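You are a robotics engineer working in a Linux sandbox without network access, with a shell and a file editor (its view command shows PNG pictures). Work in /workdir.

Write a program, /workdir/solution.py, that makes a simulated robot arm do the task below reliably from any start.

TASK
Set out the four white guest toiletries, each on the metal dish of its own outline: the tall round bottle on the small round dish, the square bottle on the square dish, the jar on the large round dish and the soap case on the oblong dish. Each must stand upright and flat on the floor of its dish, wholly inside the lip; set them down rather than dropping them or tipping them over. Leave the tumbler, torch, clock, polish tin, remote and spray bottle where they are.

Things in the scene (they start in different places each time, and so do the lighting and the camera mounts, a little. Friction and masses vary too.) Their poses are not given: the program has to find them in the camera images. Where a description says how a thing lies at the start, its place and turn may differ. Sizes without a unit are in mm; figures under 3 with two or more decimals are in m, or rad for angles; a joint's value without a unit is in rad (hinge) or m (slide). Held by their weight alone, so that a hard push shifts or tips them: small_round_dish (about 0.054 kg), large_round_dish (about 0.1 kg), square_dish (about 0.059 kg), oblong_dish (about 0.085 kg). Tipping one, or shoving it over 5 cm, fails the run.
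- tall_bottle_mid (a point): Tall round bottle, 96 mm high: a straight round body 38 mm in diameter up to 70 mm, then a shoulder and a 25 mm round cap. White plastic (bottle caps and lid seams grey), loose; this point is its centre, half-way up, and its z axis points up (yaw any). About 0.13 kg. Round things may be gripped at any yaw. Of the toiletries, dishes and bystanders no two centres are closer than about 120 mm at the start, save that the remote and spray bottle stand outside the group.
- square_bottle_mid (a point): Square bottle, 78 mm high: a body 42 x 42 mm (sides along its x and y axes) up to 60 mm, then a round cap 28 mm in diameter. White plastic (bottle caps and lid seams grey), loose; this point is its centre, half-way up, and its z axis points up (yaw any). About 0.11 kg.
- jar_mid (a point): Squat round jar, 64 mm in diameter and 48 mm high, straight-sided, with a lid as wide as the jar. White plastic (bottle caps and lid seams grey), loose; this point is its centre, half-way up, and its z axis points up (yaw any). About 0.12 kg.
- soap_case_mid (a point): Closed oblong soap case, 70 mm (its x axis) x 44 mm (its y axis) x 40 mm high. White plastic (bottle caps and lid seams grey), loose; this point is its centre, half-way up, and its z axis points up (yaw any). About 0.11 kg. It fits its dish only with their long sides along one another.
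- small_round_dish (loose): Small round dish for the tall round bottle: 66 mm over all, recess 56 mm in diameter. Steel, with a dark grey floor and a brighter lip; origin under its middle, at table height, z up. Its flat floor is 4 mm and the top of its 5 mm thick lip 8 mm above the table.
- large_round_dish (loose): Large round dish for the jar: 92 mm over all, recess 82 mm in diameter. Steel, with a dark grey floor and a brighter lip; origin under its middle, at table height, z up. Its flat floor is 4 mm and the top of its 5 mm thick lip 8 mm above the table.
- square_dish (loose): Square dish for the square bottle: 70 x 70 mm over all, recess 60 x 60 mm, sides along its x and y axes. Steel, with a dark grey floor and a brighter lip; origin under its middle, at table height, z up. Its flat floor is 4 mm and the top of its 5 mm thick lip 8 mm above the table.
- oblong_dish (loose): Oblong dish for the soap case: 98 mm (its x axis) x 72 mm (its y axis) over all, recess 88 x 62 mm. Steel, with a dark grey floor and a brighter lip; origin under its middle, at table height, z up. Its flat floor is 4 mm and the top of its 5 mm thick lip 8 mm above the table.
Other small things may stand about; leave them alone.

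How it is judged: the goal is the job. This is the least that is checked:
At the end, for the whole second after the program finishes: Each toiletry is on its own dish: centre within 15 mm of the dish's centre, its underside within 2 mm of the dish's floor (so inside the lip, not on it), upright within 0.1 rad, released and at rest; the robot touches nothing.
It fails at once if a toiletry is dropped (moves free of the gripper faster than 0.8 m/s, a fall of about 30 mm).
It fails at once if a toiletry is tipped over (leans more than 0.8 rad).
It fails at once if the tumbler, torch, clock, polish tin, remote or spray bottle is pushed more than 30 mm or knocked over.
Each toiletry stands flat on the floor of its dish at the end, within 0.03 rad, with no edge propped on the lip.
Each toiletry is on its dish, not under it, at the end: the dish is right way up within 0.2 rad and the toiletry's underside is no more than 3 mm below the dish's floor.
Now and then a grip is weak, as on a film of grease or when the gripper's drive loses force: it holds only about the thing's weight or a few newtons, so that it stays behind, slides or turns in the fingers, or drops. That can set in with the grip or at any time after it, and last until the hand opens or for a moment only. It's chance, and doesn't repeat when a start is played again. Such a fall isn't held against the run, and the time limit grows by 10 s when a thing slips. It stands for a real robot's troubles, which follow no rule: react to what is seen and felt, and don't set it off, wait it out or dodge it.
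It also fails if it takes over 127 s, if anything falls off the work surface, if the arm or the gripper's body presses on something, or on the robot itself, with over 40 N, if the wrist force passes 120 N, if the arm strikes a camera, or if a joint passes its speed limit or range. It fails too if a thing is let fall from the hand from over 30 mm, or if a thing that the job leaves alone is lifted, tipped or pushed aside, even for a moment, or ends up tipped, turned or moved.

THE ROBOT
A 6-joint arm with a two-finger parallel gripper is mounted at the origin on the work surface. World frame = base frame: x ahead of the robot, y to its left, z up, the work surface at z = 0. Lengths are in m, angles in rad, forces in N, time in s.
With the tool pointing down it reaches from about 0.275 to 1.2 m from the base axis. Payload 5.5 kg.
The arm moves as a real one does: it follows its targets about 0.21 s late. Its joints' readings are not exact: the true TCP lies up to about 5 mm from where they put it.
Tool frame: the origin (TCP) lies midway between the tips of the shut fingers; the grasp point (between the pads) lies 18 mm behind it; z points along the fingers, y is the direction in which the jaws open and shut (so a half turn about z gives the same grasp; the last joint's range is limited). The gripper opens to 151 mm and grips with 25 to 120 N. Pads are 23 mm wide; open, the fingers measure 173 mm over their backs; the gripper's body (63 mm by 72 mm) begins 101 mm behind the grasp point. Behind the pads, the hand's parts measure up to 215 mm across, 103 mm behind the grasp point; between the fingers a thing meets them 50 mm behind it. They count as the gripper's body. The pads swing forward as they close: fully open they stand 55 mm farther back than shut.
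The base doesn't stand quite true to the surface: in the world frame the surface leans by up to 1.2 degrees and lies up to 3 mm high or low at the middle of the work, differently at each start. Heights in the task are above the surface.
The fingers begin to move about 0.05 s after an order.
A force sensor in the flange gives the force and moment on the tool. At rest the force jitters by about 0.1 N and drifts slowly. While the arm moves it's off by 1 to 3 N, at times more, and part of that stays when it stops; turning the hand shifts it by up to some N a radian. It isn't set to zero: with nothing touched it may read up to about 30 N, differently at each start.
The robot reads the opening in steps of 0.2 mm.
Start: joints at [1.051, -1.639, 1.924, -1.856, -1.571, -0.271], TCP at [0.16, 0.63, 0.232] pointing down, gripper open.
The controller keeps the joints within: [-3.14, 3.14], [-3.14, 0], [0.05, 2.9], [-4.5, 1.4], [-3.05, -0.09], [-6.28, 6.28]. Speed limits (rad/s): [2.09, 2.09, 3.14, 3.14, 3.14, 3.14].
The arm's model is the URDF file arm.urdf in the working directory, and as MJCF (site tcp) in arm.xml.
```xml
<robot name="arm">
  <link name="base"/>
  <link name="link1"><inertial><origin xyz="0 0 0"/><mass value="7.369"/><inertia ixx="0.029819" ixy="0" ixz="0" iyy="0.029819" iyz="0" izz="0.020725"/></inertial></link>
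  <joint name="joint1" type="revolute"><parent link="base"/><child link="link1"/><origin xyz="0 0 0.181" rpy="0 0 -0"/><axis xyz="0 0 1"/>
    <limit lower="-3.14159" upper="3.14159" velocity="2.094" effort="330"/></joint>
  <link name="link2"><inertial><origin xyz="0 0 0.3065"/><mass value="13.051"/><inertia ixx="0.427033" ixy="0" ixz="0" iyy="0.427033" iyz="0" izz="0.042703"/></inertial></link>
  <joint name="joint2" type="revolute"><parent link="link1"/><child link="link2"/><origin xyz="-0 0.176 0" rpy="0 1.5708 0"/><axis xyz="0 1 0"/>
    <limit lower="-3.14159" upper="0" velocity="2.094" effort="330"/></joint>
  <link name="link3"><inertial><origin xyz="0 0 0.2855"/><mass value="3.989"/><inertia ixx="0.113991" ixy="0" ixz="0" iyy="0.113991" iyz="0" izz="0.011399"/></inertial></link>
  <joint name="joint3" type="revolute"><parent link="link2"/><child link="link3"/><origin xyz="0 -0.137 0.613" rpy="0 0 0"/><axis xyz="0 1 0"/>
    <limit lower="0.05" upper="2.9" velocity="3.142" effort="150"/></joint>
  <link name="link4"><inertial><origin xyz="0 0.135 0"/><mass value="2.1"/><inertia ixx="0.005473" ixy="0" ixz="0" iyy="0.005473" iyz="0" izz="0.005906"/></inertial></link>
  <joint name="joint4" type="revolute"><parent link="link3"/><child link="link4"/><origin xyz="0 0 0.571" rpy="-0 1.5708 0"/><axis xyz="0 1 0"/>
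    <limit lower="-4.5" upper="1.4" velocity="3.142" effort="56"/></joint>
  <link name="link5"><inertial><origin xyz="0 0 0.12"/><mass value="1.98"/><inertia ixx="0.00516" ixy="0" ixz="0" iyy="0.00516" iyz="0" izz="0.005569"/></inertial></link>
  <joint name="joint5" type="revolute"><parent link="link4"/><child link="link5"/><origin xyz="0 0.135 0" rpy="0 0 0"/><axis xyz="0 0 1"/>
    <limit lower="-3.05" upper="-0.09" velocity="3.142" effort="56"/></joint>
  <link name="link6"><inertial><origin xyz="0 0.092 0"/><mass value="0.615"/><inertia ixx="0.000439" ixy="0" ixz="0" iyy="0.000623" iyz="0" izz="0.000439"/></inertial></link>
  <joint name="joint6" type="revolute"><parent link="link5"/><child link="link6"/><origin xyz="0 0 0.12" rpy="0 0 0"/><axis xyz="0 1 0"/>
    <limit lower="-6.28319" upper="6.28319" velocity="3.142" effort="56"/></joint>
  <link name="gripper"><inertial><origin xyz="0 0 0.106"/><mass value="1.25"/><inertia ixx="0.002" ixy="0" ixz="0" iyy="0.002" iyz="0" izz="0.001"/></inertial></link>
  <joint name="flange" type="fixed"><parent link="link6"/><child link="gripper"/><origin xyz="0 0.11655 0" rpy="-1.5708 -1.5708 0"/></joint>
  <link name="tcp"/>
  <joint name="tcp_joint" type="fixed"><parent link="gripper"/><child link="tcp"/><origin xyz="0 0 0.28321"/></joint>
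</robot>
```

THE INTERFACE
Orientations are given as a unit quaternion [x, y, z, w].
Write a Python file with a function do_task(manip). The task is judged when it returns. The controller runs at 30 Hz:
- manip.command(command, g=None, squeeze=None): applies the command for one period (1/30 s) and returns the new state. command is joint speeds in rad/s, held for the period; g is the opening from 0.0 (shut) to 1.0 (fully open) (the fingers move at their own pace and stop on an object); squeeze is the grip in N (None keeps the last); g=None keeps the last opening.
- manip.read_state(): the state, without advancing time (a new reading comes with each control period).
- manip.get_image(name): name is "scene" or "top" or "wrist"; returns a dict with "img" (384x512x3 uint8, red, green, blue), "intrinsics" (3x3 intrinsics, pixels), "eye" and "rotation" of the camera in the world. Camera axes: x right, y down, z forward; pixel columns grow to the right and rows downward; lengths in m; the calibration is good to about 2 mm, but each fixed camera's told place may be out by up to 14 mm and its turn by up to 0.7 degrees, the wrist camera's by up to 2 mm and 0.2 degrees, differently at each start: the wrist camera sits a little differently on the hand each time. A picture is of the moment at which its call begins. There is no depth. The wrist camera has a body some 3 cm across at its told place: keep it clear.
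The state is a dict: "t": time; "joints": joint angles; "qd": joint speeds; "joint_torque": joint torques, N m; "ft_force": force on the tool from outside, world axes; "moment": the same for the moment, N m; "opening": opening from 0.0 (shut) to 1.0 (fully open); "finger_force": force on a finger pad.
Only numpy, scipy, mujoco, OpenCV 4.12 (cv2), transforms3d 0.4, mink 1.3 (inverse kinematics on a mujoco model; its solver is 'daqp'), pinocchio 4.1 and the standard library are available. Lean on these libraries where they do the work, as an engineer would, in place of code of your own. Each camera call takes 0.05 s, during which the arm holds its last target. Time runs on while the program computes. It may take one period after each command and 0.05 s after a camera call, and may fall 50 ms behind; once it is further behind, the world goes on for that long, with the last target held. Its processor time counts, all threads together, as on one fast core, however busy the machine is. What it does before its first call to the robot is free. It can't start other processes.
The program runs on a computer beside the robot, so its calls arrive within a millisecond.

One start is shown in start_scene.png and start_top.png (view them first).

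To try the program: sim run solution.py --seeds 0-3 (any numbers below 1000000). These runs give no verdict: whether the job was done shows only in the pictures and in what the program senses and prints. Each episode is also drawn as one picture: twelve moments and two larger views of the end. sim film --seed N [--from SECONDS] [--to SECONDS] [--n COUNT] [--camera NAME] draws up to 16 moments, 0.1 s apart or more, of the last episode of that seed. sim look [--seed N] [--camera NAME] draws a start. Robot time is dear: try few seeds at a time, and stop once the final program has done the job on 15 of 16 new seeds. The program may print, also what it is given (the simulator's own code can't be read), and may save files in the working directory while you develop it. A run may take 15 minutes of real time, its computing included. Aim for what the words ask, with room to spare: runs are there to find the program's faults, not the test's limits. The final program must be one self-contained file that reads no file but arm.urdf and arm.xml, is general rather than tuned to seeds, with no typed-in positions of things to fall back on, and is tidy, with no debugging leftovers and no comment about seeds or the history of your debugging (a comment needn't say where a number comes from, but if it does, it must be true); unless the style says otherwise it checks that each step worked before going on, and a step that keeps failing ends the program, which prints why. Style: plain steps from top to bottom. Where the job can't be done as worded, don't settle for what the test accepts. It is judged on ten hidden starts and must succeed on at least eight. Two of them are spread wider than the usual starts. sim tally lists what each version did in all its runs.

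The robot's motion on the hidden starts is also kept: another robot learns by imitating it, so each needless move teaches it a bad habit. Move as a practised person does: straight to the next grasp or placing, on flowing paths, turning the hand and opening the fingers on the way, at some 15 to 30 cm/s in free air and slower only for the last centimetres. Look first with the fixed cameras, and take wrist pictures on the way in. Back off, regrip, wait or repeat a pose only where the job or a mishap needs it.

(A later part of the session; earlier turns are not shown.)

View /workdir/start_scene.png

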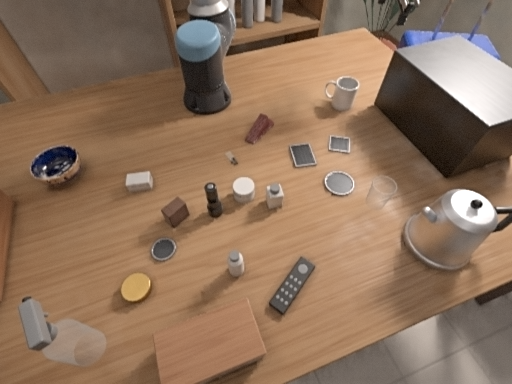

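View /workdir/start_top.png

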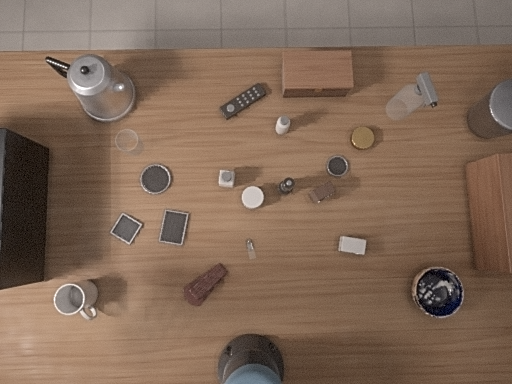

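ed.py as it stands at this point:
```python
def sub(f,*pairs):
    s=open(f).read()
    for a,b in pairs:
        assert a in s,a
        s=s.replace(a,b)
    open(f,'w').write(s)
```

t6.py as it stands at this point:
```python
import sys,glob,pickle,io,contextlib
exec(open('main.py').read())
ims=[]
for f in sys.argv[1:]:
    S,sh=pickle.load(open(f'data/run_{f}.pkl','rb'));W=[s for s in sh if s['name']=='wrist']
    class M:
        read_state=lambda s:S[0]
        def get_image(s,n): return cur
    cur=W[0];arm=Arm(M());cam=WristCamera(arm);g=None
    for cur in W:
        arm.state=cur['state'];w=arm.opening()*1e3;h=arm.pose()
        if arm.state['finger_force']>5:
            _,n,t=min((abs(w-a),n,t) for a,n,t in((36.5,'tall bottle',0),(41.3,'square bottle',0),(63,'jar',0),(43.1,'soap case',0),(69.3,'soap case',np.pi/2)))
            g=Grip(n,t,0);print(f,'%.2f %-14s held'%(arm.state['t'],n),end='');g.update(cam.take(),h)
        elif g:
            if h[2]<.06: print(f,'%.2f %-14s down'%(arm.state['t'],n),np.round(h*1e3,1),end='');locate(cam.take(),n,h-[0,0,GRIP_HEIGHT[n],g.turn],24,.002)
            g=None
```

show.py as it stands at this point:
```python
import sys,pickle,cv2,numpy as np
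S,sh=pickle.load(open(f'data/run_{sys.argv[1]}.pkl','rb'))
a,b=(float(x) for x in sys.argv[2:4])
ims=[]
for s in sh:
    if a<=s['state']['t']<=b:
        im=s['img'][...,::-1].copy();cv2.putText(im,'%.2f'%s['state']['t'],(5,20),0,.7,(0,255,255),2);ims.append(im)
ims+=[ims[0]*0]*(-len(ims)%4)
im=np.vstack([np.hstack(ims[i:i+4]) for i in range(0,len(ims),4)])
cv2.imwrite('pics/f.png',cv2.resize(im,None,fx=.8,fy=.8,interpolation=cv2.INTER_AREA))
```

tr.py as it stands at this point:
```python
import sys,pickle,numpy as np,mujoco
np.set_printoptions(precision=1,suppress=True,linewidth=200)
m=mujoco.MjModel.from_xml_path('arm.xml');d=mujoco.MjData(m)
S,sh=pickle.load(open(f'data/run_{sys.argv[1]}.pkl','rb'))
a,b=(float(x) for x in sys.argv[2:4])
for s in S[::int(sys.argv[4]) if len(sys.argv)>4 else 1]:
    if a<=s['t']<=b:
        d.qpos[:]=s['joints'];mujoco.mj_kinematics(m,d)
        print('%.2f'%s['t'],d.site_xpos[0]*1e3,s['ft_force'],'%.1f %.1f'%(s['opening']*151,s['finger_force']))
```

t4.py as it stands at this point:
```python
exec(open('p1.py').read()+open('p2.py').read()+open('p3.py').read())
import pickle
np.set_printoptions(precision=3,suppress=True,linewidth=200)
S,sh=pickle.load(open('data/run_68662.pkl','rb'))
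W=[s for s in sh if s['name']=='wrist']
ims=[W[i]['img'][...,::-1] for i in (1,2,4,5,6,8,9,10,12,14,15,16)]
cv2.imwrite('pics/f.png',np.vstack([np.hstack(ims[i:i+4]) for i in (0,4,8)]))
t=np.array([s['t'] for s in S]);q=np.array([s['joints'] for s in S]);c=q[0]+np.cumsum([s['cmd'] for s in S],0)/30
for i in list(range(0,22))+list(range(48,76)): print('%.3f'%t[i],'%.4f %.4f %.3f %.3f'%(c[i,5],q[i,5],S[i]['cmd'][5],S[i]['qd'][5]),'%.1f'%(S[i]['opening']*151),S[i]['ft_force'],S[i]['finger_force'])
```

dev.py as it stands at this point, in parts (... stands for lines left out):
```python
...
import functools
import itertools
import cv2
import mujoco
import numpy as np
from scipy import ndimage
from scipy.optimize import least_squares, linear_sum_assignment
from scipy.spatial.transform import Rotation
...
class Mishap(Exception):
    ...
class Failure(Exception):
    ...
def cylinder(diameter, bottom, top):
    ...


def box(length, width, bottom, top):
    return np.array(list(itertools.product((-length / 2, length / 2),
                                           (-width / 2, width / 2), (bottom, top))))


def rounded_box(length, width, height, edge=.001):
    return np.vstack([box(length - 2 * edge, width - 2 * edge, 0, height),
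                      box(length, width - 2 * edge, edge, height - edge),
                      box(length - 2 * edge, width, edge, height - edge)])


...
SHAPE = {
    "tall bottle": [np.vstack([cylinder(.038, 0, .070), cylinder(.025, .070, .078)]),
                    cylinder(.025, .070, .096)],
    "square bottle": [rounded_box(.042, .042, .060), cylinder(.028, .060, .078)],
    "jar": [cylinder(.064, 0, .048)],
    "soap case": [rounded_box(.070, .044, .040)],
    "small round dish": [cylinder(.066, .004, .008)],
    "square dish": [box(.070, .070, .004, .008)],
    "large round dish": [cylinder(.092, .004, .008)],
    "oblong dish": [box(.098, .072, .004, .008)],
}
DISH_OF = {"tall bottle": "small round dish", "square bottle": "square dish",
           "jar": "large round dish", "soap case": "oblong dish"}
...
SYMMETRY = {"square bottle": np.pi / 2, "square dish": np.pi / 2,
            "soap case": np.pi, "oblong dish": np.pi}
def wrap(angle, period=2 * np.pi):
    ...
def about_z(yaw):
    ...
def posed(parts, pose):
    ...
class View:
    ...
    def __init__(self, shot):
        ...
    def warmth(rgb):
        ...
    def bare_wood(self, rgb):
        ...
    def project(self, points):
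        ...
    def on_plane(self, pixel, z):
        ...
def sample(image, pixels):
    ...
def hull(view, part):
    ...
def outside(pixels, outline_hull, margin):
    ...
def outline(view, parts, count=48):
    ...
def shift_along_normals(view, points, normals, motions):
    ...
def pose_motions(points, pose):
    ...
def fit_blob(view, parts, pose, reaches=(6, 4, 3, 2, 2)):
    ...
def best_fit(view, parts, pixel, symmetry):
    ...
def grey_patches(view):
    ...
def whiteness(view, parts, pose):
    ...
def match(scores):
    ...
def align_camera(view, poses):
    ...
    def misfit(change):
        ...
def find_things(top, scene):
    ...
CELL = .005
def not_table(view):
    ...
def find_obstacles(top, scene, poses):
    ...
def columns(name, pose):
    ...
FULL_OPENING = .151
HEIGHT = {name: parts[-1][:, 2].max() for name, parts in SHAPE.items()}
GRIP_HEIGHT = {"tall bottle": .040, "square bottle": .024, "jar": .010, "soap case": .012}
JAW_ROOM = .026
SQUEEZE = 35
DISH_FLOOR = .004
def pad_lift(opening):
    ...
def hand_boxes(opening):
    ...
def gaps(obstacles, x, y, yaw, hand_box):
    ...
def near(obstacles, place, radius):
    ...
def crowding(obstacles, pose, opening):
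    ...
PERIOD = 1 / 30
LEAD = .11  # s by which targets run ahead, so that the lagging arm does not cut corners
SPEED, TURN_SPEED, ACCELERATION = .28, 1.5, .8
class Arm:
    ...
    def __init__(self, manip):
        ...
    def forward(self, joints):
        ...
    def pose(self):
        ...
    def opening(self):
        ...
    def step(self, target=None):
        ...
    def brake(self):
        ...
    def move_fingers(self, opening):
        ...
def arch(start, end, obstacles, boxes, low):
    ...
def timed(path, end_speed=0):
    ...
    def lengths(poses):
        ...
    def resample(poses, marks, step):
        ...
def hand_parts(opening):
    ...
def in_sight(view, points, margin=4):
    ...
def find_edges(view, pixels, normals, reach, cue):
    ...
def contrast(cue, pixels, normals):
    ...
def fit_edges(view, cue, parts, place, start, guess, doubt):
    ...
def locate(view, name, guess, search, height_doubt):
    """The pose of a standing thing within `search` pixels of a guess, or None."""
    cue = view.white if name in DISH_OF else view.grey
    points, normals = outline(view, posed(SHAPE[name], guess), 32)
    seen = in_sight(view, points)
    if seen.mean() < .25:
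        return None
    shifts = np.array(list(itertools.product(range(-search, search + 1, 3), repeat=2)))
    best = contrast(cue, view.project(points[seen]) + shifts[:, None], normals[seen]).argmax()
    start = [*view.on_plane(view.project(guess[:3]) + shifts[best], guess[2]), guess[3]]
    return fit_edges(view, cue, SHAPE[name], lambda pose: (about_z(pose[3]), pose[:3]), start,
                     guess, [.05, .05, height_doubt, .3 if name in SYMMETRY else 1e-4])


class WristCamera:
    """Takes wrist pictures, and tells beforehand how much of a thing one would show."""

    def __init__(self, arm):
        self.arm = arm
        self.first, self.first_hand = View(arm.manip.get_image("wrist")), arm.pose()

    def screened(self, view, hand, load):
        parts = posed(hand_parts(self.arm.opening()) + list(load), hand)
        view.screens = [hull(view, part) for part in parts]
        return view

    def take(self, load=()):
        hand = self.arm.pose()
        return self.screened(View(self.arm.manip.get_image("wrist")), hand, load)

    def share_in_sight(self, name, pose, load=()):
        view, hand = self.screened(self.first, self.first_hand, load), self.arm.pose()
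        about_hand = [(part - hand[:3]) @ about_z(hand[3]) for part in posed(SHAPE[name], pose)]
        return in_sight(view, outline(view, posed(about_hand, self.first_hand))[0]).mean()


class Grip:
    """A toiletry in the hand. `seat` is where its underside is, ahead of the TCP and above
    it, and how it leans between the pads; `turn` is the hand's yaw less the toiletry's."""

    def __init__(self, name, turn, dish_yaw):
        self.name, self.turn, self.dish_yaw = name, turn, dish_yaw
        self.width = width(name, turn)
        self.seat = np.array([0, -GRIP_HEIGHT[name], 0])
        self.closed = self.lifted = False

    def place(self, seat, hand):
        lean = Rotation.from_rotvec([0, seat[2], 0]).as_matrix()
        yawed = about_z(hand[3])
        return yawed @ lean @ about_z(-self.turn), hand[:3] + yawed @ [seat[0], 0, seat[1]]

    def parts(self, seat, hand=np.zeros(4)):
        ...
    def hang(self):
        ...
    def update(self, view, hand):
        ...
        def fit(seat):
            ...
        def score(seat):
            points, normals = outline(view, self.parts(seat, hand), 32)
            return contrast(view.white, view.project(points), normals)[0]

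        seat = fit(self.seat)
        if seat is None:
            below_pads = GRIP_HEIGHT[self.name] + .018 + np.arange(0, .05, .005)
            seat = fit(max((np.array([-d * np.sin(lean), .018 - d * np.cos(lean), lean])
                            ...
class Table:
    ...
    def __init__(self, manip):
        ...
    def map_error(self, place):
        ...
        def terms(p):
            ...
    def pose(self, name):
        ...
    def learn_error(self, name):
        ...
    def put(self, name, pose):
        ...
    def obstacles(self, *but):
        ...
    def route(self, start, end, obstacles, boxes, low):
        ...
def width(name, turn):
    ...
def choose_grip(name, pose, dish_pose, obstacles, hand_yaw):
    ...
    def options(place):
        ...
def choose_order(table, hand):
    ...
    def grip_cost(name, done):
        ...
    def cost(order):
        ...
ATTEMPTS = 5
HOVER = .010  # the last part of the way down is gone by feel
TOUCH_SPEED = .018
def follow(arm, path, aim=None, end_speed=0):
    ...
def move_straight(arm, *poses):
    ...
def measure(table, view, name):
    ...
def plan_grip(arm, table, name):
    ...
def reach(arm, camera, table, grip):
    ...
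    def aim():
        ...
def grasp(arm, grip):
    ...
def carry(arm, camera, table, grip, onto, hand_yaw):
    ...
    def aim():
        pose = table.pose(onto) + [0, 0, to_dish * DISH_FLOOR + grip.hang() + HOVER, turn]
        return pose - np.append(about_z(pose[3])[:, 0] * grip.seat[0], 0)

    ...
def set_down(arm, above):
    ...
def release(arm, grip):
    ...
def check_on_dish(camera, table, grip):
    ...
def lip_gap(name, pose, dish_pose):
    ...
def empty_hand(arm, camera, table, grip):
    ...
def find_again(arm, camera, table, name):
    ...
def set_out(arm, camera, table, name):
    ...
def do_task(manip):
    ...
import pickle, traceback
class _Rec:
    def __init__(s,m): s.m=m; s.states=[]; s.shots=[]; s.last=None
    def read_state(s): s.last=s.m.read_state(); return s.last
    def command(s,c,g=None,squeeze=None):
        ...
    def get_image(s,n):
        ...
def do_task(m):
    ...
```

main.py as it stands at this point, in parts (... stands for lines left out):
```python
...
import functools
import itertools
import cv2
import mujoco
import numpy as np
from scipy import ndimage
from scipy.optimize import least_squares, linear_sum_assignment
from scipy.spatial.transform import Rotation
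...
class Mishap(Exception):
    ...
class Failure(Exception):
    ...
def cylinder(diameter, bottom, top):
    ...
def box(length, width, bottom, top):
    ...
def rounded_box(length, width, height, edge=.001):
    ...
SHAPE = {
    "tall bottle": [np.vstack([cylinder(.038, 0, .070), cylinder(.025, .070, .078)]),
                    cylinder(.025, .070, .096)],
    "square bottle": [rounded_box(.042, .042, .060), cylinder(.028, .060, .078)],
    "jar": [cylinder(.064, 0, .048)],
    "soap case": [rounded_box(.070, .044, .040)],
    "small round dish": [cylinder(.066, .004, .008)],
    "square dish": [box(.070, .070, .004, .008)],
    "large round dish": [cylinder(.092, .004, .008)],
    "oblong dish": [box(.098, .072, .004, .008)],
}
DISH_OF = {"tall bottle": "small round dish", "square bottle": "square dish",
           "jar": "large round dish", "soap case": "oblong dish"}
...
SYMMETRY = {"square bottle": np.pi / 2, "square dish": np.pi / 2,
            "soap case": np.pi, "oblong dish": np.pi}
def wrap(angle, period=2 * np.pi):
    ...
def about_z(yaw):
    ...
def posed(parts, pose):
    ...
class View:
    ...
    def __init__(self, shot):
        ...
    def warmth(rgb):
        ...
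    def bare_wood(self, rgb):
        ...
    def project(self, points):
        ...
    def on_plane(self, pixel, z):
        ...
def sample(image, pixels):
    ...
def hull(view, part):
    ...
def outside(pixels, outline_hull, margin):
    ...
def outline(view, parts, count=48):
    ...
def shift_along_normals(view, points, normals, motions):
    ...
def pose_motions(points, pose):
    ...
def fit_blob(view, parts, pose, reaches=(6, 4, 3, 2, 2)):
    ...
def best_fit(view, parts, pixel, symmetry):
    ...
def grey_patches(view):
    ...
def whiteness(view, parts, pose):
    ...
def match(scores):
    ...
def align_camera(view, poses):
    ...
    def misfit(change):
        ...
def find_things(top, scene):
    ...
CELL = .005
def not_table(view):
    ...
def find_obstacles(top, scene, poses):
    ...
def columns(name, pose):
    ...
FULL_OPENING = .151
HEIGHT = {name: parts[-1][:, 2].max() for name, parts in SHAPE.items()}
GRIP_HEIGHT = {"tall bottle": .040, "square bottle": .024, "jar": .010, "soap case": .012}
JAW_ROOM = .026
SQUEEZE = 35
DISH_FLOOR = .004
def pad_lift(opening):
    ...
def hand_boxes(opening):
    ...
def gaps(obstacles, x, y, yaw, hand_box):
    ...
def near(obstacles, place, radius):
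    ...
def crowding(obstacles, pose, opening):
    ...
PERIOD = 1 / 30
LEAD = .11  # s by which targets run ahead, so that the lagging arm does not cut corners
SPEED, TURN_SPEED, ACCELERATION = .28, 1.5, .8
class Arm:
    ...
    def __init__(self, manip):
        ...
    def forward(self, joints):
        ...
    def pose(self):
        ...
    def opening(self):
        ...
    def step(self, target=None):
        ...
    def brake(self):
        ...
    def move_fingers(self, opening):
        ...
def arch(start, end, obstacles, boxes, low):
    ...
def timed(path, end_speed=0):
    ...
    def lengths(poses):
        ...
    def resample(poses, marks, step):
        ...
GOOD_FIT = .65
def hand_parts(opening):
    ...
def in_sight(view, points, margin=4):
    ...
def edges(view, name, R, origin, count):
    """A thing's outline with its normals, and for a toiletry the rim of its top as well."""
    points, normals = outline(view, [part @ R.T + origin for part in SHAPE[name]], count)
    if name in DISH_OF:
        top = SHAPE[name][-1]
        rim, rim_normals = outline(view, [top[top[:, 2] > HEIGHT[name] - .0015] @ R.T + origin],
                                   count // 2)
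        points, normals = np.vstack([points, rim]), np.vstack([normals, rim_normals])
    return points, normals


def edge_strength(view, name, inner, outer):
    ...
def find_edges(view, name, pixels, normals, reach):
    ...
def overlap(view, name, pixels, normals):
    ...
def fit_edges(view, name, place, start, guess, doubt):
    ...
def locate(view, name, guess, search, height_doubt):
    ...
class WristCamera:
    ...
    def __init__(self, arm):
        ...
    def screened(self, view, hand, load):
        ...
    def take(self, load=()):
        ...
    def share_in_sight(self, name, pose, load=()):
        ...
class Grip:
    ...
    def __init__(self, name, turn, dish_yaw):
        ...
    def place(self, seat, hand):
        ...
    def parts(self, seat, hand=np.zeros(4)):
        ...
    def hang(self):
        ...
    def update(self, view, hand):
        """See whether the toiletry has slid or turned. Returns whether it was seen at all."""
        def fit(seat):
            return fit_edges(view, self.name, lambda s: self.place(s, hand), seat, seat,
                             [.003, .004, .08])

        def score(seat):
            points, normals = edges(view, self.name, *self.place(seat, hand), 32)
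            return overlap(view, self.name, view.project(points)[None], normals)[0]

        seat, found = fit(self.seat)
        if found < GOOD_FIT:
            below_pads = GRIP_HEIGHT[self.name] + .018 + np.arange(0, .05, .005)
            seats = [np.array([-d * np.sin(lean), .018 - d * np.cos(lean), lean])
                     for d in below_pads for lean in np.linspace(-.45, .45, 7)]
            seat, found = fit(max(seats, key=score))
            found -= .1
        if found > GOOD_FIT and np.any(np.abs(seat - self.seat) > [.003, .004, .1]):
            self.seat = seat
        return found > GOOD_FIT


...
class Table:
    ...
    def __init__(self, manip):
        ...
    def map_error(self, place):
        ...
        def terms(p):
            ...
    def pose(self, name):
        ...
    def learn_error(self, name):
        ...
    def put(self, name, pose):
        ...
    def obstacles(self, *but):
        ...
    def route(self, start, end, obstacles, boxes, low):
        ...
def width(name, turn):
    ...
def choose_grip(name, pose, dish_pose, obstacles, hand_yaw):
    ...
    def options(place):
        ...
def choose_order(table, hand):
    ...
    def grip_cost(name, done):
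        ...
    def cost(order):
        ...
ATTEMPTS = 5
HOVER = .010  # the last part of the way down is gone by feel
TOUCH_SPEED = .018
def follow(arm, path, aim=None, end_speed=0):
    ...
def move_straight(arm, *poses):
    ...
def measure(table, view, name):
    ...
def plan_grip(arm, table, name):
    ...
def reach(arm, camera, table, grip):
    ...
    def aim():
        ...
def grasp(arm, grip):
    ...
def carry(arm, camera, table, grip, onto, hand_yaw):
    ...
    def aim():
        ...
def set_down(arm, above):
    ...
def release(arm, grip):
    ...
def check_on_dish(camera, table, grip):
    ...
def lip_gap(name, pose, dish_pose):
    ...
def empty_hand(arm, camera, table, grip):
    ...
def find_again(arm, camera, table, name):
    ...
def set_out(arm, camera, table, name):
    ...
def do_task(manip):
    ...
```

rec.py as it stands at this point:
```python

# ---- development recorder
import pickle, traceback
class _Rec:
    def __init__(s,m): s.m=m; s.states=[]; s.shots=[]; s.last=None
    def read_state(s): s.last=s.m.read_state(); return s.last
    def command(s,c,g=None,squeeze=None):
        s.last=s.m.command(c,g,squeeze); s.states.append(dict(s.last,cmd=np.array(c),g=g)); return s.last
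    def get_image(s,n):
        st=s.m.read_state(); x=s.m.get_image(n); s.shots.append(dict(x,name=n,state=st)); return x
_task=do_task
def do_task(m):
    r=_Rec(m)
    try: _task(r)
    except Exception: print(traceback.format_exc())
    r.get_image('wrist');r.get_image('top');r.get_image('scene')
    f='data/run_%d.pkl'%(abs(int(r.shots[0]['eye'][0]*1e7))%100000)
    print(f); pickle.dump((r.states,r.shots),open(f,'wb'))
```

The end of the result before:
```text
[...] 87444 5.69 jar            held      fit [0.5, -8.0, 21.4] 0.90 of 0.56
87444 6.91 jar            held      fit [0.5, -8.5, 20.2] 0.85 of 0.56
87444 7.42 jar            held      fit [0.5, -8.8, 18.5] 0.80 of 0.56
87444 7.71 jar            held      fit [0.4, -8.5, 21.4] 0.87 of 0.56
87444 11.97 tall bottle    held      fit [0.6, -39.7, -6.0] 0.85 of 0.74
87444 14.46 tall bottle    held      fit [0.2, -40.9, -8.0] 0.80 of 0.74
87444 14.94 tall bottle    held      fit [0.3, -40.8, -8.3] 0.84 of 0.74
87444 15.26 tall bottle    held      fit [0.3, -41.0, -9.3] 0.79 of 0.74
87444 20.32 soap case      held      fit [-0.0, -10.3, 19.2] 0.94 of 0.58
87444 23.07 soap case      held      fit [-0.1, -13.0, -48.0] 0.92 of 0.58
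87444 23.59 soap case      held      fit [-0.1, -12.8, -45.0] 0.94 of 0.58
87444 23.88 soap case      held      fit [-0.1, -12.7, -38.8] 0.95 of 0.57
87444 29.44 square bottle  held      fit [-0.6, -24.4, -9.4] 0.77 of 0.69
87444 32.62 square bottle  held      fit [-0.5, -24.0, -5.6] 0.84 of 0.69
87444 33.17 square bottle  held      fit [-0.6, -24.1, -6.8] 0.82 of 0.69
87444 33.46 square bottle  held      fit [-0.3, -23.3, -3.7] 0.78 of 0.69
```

```bash
cd /workdir; cat > t7.py <<'E'
import sys
src=open('t6.py').read().replace("ims=[]","""ims=[];_f=fit_edges
def fit_edges(view,name,place,*a):
    v,fo=_f(view,name,place,*a)
    p,nn=edges(view,name,*place(v),72);px=view.project(p);o,st=find_edges(view,name,px,nn,2.5);se=in_sight(view,p)
    big=cv2.resize(view.rgb.astype('u1'),None,fx=3,fy=3,interpolation=cv2.INTER_CUBIC)
    for q,a,b,c in zip(px,o,st,se): cv2.circle(big,tuple(np.round(q*3+1).astype(int)),1,(0,0,255) if not c else (0,255,0) if b>.3 and abs(a)<1.5 else (255,0,0) if b>.3 else (255,255,0),-1)
    ims.append((fo,f+name,cv2.getRectSubPix(big,(480,480),tuple((px.max(0)+px.min(0))*1.5))));return v,fo
""")
exec(src)
o={}
for fo,k,im in sorted(ims,key=lambda x:x[0]): o.setdefault(k,im)
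o=list(o.values())[:12];o+=[o[0]*0]*(12-len(o))
cv2.imwrite('pics/f.png',np.vstack([np.hstack(o[i:i+4]) for i in (0,4,8)])[...,::-1])
E
python t7.py 84219 73101 40234 652 87444 >/dev/null
```

View /workdir/pics/f.png

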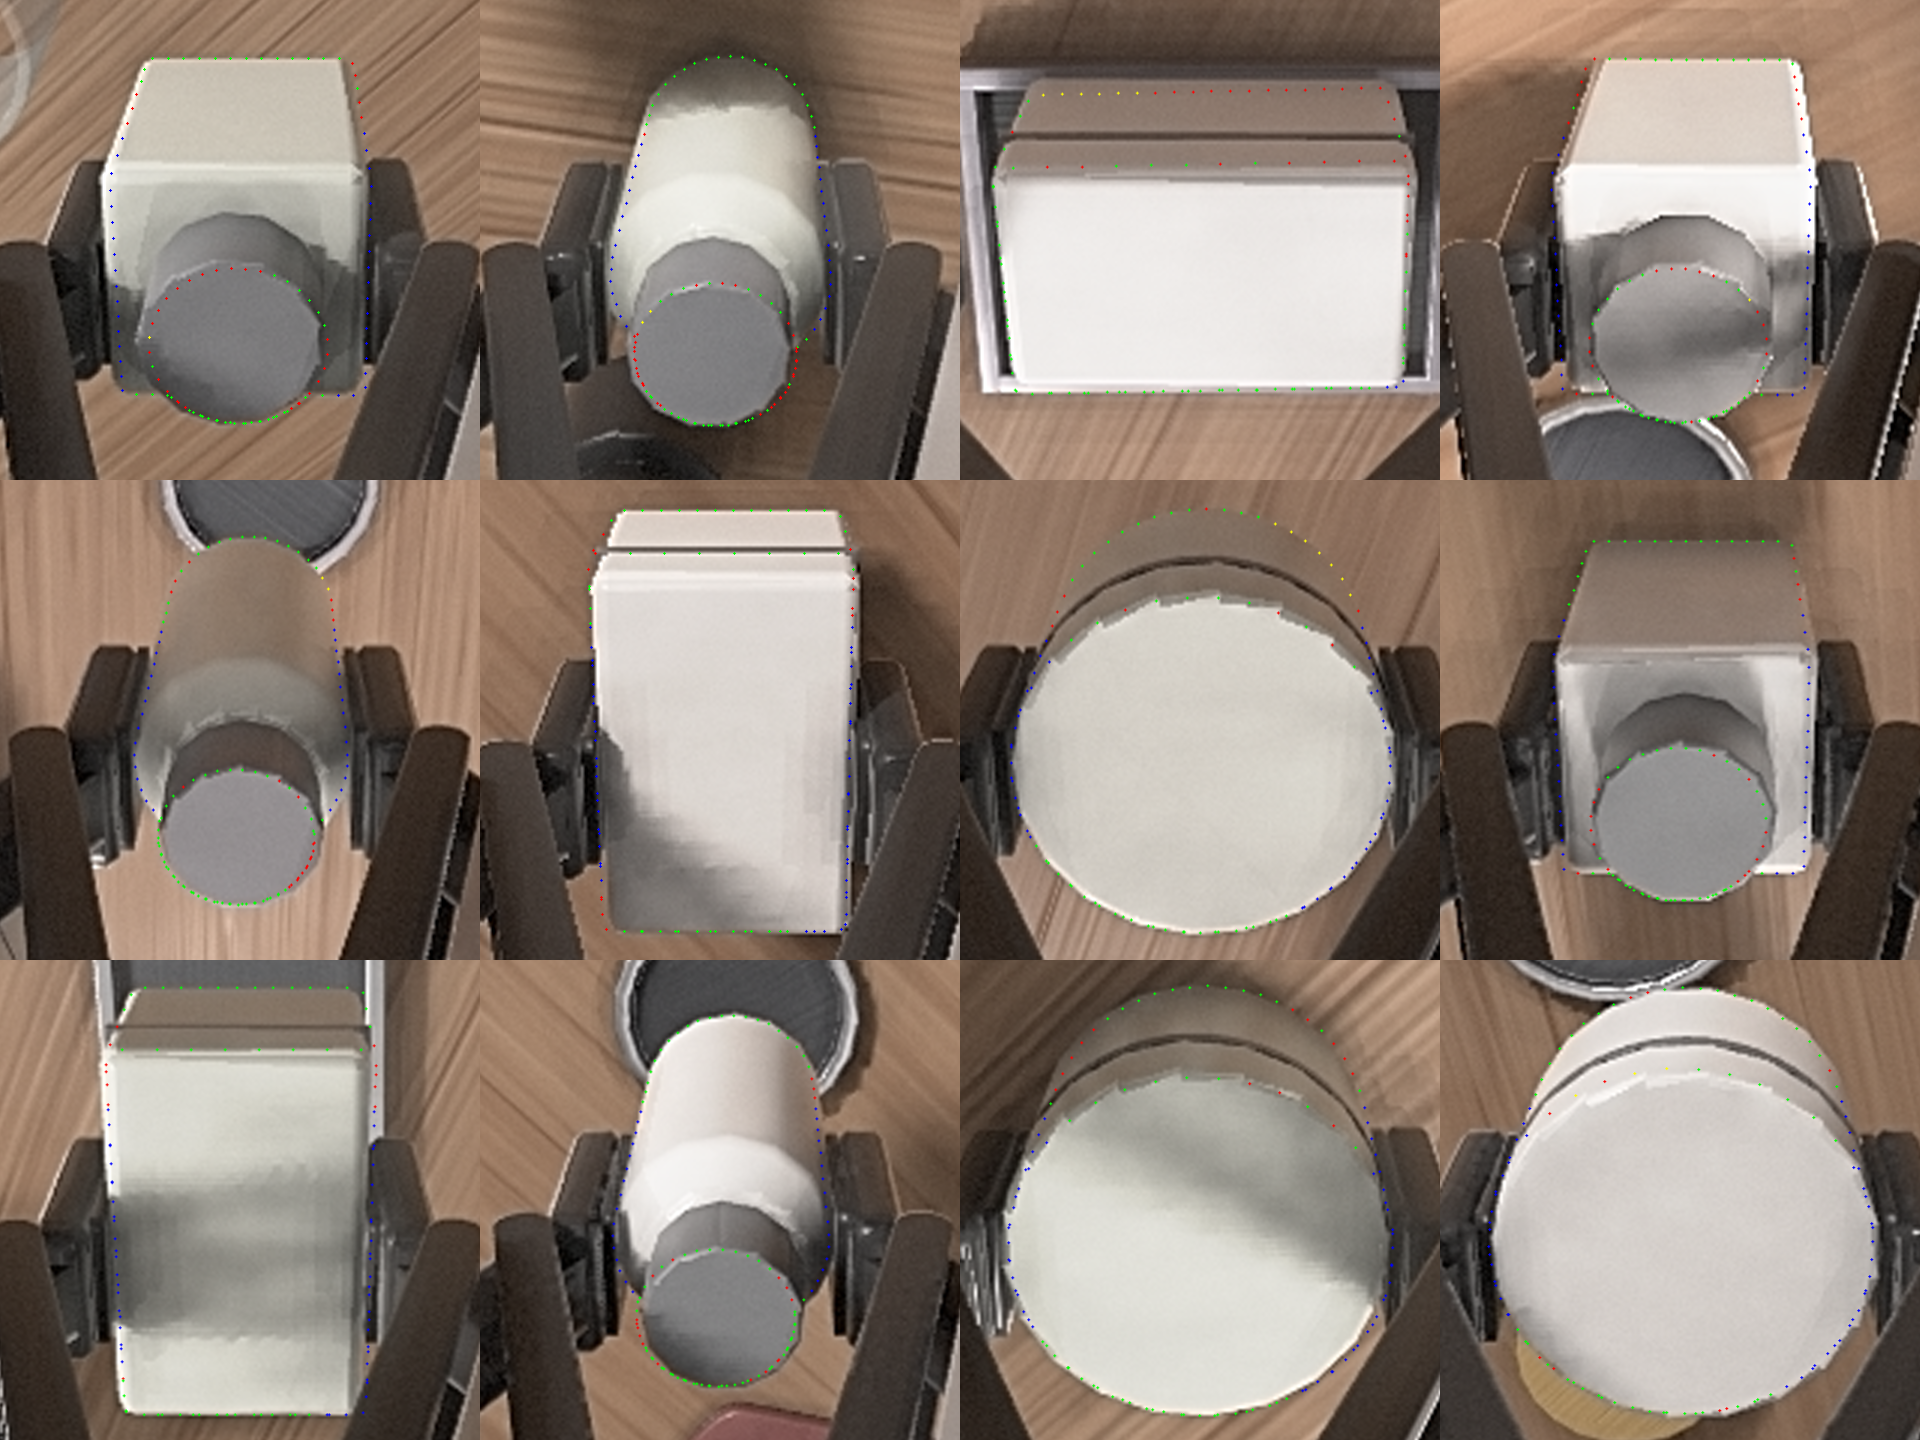

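```bash
cd /workdir; python - <<'E'
from ed import sub
sub('main.py',('edge=.001)','edge=.0016)'),('HEIGHT[name] - .0015','HEIGHT[name] - .001'),
('''`seat` is where its underside is, ahead of the TCP and above
    it, and how it leans between the pads; `turn`''','''`seat` is the x, y and z of its underside about the TCP and
    its lean between the pads; `turn`'''),
('np.array([0, -GRIP_HEIGHT[name], 0])','np.array([0, 0, -GRIP_HEIGHT[name], 0])'),
('[0, seat[2], 0]','[0, seat[3], 0]'),('[seat[0], 0, seat[1]]','seat[:3]'),('[.003, .004, .08]','[.003, .002, .004, .06]'),
('np.array([-d * np.sin(lean), .018','np.array([-d * np.sin(lean), self.seat[1], .018'),
('''        if found > GOOD_FIT and np.any(np.abs(seat - self.seat) > [.003, .004, .1]):
            self.seat = seat
''','''        if found > GOOD_FIT:
            # The sideways figure is the camera's own error, which it also makes at the dish.
            self.seat[1] = np.clip(seat[1], -.003, .003)
            if np.any(np.abs(seat - self.seat) > [.003, 1, .004, .12]):
                self.seat[[0, 2, 3]] = seat[[0, 2, 3]]
'''),
('about_z(pose[3])[:, 0] * grip.seat[0]','about_z(pose[3])[:, :2] @ grip.seat[:2]'))
sub('rec.py',("    r.get_image('wrist')","""    run=[]
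    for s in r.states+[dict(g=1)]:
        if s['g']==0: run.append(s)
        elif run:
            F=np.array([x['finger_force'] for x in run]);k=np.argmax(F>.8*F.max())+1
            if len(F)>k and (F[k:].min()<.8*F.max() or F.max()<30): print('   WEAK %.2f'%run[0]['t'],np.round(F[::4]).astype(int).tolist())
            run=[]
    r.get_image('wrist')"""))
E
python t6.py 84219 73101 40234 652 87444 | awk '{print $(NF-2)}' | sort -n | head -8 | xargs
cat > go.sh <<'E'
cat ${2:-main.py} rec.py > dev.py; sim run dev.py --seeds $1 > last.log; cat last.log >> all.log
python - <<'P'
import re,os
for blk in re.split(r'(?m)^(?=seed \d+:)',open('last.log').read())[1:]:
    n=re.match(r'seed (\d+)',blk)[1];m=re.search(r'data/run_\d+.pkl',blk)
    if m: os.rename(m[0],f'data/run_s{n}.pkl')
    open(f'data/log_{n}.txt','w').write(blk)
    L=blk.splitlines();print(L[0],L[1].split(':',1)[1])
    print('   gaps',re.findall(r'gap (\S+)',blk),'touch',re.findall(r'touch \d+ (\S+)',blk),'lowfit',sorted(re.findall(r'(\S+) of \d',blk))[:3])
    for l in L[2:]:
        if not re.search(r'fit \[|heights| d=|\d grip |\d touch|gap \S+$|\] \[|printed:|data/run|drawn|^\d+ run',l): print(l)
P
E
bash go.sh 4-9
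```

```text
0.52 0.71 0.71 0.75 0.75 0.78 0.78 0.79
seed 4: ran (29.6 s, 0.33 s of it while the program computed)  {'wrist_N': 22.78, 'joint_speed': 0.31}
   gaps ['8.1', '8.1', '7.5', '7.6'] touch ['2.1', '4.4', '0.3', '1.8'] lowfit ['0.71', '0.73', '0.81']
    All four toiletries are on their dishes.
seed 5: ran (30.14 s, 0.69 s of it while the program computed)  {'wrist_N': 26.17, 'joint_speed': 0.54}
   gaps ['8.2', '7.6', '8.4', '6.5'] touch ['-1.4', '0.0', '2.7', '7.6'] lowfit ['0.71', '0.82', '0.82']
    All four toiletries are on their dishes.
seed 6: ran (30.06 s, 0.34 s of it while the program computed)  {'wrist_N': 21.75, 'joint_speed': 0.5}
   gaps ['7.8', '6.0', '8.0', '8.4'] touch ['3.8', '6.5', '-0.9', '0.2'] lowfit ['0.80', '0.81', '0.81']
    All four toiletries are on their dishes.
       WEAK 3.64 [0, 0, 37, 36, 16, 43, 43, 43, 43, 43, 43, 43, 43, 43, 43, 43, 43, 43]
seed 7: ran (26.71 s, 0.39 s of it while the program computed)  {'wrist_N': 26.98, 'joint_speed': 0.49}
   gaps ['8.0', '6.6', '7.8', '8.1'] touch ['2.0', '4.6', '0.1', '-0.3'] lowfit ['0.72', '0.75', '0.77']
    All four toiletries are on their dishes.
seed 8: ran (28.29 s, 0.39 s of it while the program computed)  {'wrist_N': 25.66, 'joint_speed': 0.43}
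   gaps ['7.9', '7.6', '7.4', '7.8'] touch ['-0.8', '1.0', '5.6', '2.1'] lowfit ['0.73', '0.77', '0.79']
    All four toiletries are on their dishes.
seed 9: ran (29.97 s, 0.38 s of it while the program computed)  {'wrist_N': 28.56, 'joint_speed': 0.38}
   gaps ['7.7', '6.5', '8.3', '7.6'] touch ['0.4', '5.2', '0.4', '-1.5'] lowfit ['0.71', '0.72', '0.74']
    All four toiletries are on their dishes.
```

```bash
cd /workdir; head -58 data/log_6.txt; tail -32 data/log_5.txt; python show.py s6 3 9; python tr.py s6 3.8 6.4 2
```

View /workdir/pics/f.png

```text
seed 6: ran (30.06 s, 0.34 s of it while the program computed)
  peaks (forces smoothed over 0.04 s; joint_speed as a share of its limit): {'wrist_N': 21.75, 'joint_speed': 0.5}
  printed:
    square bottle [0. 0.] [1.42 1.09] [537.0, 260.0, -0.0, -153.0] [448.0, 317.0, 0.0, 1093.0]
       heights [0.232 0.232 0.113]
       2.56 d=0.186
          fit [544.1, 255.8, 1.2, -164.7] 0.90 of 0.91
       2.94 d=0.091
          fit [544.1, 256.8, 3.1, -156.4] 0.95 of 1.00
       3.16 d=0.044
          fit [544.1, 256.8, 3.9, -156.4] 0.96 of 1.00
       3.91 grip 41.3 36.6
       heights [0.066 0.151 0.086]
          fit [-0.2, -0.9, -24.9, 18.4] 0.96 of 0.71
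       4.29 d=0.108
          fit [-0.2, -0.9, -25.1, 17.5] 0.95 of 0.71
          fit [453.2, 317.7, 2.2, 1094.2] 1.00 of 1.00
       5.14 d=0.054
          fit [-0.1, -0.9, -25.2, 17.0] 0.94 of 0.71
          fit [454.2, 316.3, 4.1, 1097.0] 1.00 of 0.61
       6.09 touch 16 3.8 9.1
          fit [454.9, 315.7, 9.4, -489.1] 0.93 of 1.00
       gap 7.8
    tall bottle [0.02 0.  ] [2.41 2.41] [540.0, 15.0, 2.0, -43.0] [589.0, 345.0, 3.0, 154.0]
       heights [0.089 0.164 0.133]
       7.84 d=0.177
          fit [539.8, 14.9, 3.8, -43.5] 1.00 of 0.97
       8.56 d=0.085
          fit [540.0, 17.5, 4.0, -43.5] 0.93 of 1.00
       8.81 d=0.040
          fit [540.1, 17.7, 4.4, -43.5] 0.94 of 1.00
       9.53 grip 36.4 35.8
       heights [0.083 0.168 0.104]
          fit [-0.3, -0.9, -42.1, -12.4] 0.96 of 0.76
       10.78 d=0.182
          fit [-0.2, -1.0, -41.4, -8.0] 0.96 of 0.76
          fit [593.3, 350.1, 0.2, 153.7] 0.99 of 1.00
       11.26 d=0.085
          fit [-0.2, -1.0, -41.5, -7.9] 0.96 of 0.76
          fit [592.5, 348.5, -0.7, 153.7] 1.00 of 0.83
       11.51 d=0.039
          fit [-0.2, -1.0, -41.3, -7.1] 0.98 of 0.76
          fit [592.4, 347.9, -1.3, 153.7] 1.00 of 0.68
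       12.19 touch 12 6.5 15.7
          fit [595.0, 346.5, 6.0, -43.5] 0.87 of 1.00
       gap 6.0
    jar [0.   0.03] [3.19 3.98] [699.0, 64.0, 2.0, 25.0] [547.0, -400.0, 2.0, -134.0]
       heights [0.108 0.119 0.085]
       14.07 d=0.127
          fit [698.7, 65.5, 2.2, 25.0] 0.90 of 0.77
       14.56 d=0.057
          fit [697.9, 66.5, 2.3, 25.0] 0.92 of 1.00
       15.41 grip 63.0 38.0
       heights [0.052 0.192 0.073]
          fit [-0.3, -1.0, -10.4, 1.5] 0.92 of 0.58
       17.66 d=0.182
          fit [-0.6, -1.6, -10.5, 3.9] 0.86 of 0.58
          fit [545.7, -396.5, 2.7, -134.2] 1.00 of 1.00
       20.69 d=0.088
          fit [-0.9, -1.5, -12.6, 52.8] 0.92 of 0.55
          fit [608.8, 295.9, 1.6, 1637.4] 1.00 of 0.60
       20.94 d=0.038
          fit [-0.8, -1.2, -12.5, 50.6] 0.95 of 0.55
          fit [608.6, 295.7, 1.7, 1640.3] 1.00 of 0.54
       21.82 touch 18 2.7 7.6
          fit [608.9, 295.4, 7.2, -1508.6] 0.71 of 0.95
       gap 8.4
    tall bottle [0. 0.] [1.64 1.64] [458.0, 86.0, -1.0, -25.0] [444.0, 387.0, 2.0, -10.0]
       heights [0.051 0.161 0.13 ]
       23.51 d=0.129
          fit [457.6, 87.0, 1.7, -25.2] 0.94 of 0.69
       23.96 d=0.063
          fit [457.9, 87.3, 2.9, -25.2] 0.94 of 1.00
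       24.84 grip 36.2 35.6
       heights [0.08  0.171 0.102]
          fit [-0.1, -1.0, -42.3, -11.2] 0.99 of 0.75
       26.23 d=0.136
          fit [0.1, -0.9, -41.8, -9.8] 0.99 of 0.75
          fit [444.2, 387.5, 0.7, -9.5] 1.00 of 1.00
       26.57 d=0.067
          fit [-0.1, -1.0, -42.3, -11.1] 0.95 of 0.75
          fit [443.5, 386.1, -0.1, -9.5] 1.00 of 0.74
       26.76 d=0.033
          fit [-0.0, -1.0, -42.2, -10.9] 0.97 of 0.75
          fit [443.3, 385.7, 0.7, -9.5] 1.00 of 0.65
       27.34 touch 10 7.6 20.0
          fit [444.4, 383.5, 7.7, -25.2] 0.83 of 1.00
       gap 6.5
    All four toiletries are on their dishes.
    data/run_64051.pkl
3.81 [544.1 256.8  27.9] [-3.1  5.5  0.5] 45.7 0.0
3.88 [544.5 256.9  28.2] [-2.9  5.5  3.1] 41.3 36.7
3.94 [544.5 256.9  28.1] [-3.3  5.8  3.7] 41.3 36.6
4.01 [544.1 256.8  28.4] [-3.3  6.1 -1.1] 41.3 36.6
4.08 [543.8 256.8  30.6] [-3.3  5.9 -1.8] 41.3 35.8
4.14 [543.7 256.8  35.9] [-2.6  6.1 -2.2] 41.7 16.3
4.21 [543.7 256.8  44.5] [-3.1  6.3 -1.6] 41.7 15.1
4.38 [543.9 257.3  73.1] [-2.1  7.5 -0. ] 41.1 43.2
4.44 [542.9 257.9  83.6] [-3.   6.  -2.7] 41.1 43.2
4.51 [539.9 260.1  97.6] [-1.9  3.8 -1.4] 41.1 43.2
4.58 [534.2 264.7 114.1] [-1.5  3.5  0.4] 41.1 43.2
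4.64 [524.9 271.8 129.7] [-0.6  5.6  1.2] 41.1 43.2
4.71 [513.  280.2 140.7] [-2.6  5.7  3.5] 41.1 43.2
4.78 [500.3 288.7 145.5] [-0.9  5.9  2.8] 41.1 43.2
4.84 [487.7 296.9 144.3] [-1.1  6.7  1.7] 41.1 43.2
4.91 [476.2 304.2 137.9] [-1.1  6.9  0.5] 41.1 43.2
4.97 [466.7 310.2 127.2] [-2.6  5.3  0.5] 41.1 43.2
5.04 [459.8 314.4 114.1] [-2.   6.6 -0.7] 41.1 43.2
5.11 [455.7 316.8 100.5] [-0.7  5.2 -2. ] 41.1 43.2
5.22 [452.8 318.1  79. ] [-3.   5.1 -2.5] 41.1 43.2
5.29 [452.4 318.2  69.9] [-1.7  5.7 -0.7] 41.1 43.2
5.36 [452.5 318.   62.1] [-0.8  6.1 -1.9] 41.1 43.2
5.42 [452.7 317.8  54.9] [-0.7  5.3 -0.8] 41.1 43.2
5.49 [452.7 317.5  49.1] [-0.9  4.5 -0.2] 41.1 43.2
5.56 [452.8 317.2  45.3] [-1.3  4.  -1.1] 41.1 43.2
5.62 [452.8 317.   43.3] [-0.9  5.  -0.6] 41.1 43.2
5.69 [453.  316.9  42.3] [-1.2  5.5  0.1] 41.1 43.2
5.76 [453.2 316.8  41.4] [-2.   6.1  0.1] 41.1 43.2
5.83 [453.2 316.8  40.4] [-1.8  5.2 -0.5] 41.1 43.2
5.89 [453.2 316.7  39.4] [-0.6  5.  -0.8] 41.1 43.2
5.96 [453.3 316.7  38.3] [-1.2  5.7 -0.7] 41.1 43.2
6.03 [453.3 316.7  37.1] [-1.5  5.6 -1. ] 41.1 43.2
6.09 [453.3 316.7  35.9] [-3.3  3.3  8.6] 41.1 44.5
6.16 [454.1 317.   35.6] [-3.6  4.7 20.3] 41.1 45.8
6.22 [453.9 316.9  35.3] [-1.3  5.6  1. ] 47.4 0.0
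6.29 [453.4 316.7  35.2] [-1.1  6.2  1.6] 57.9 0.0
6.36 [453.4 316.7  35.5] [-0.9  6.4  1.1] 67.5 0.0
```

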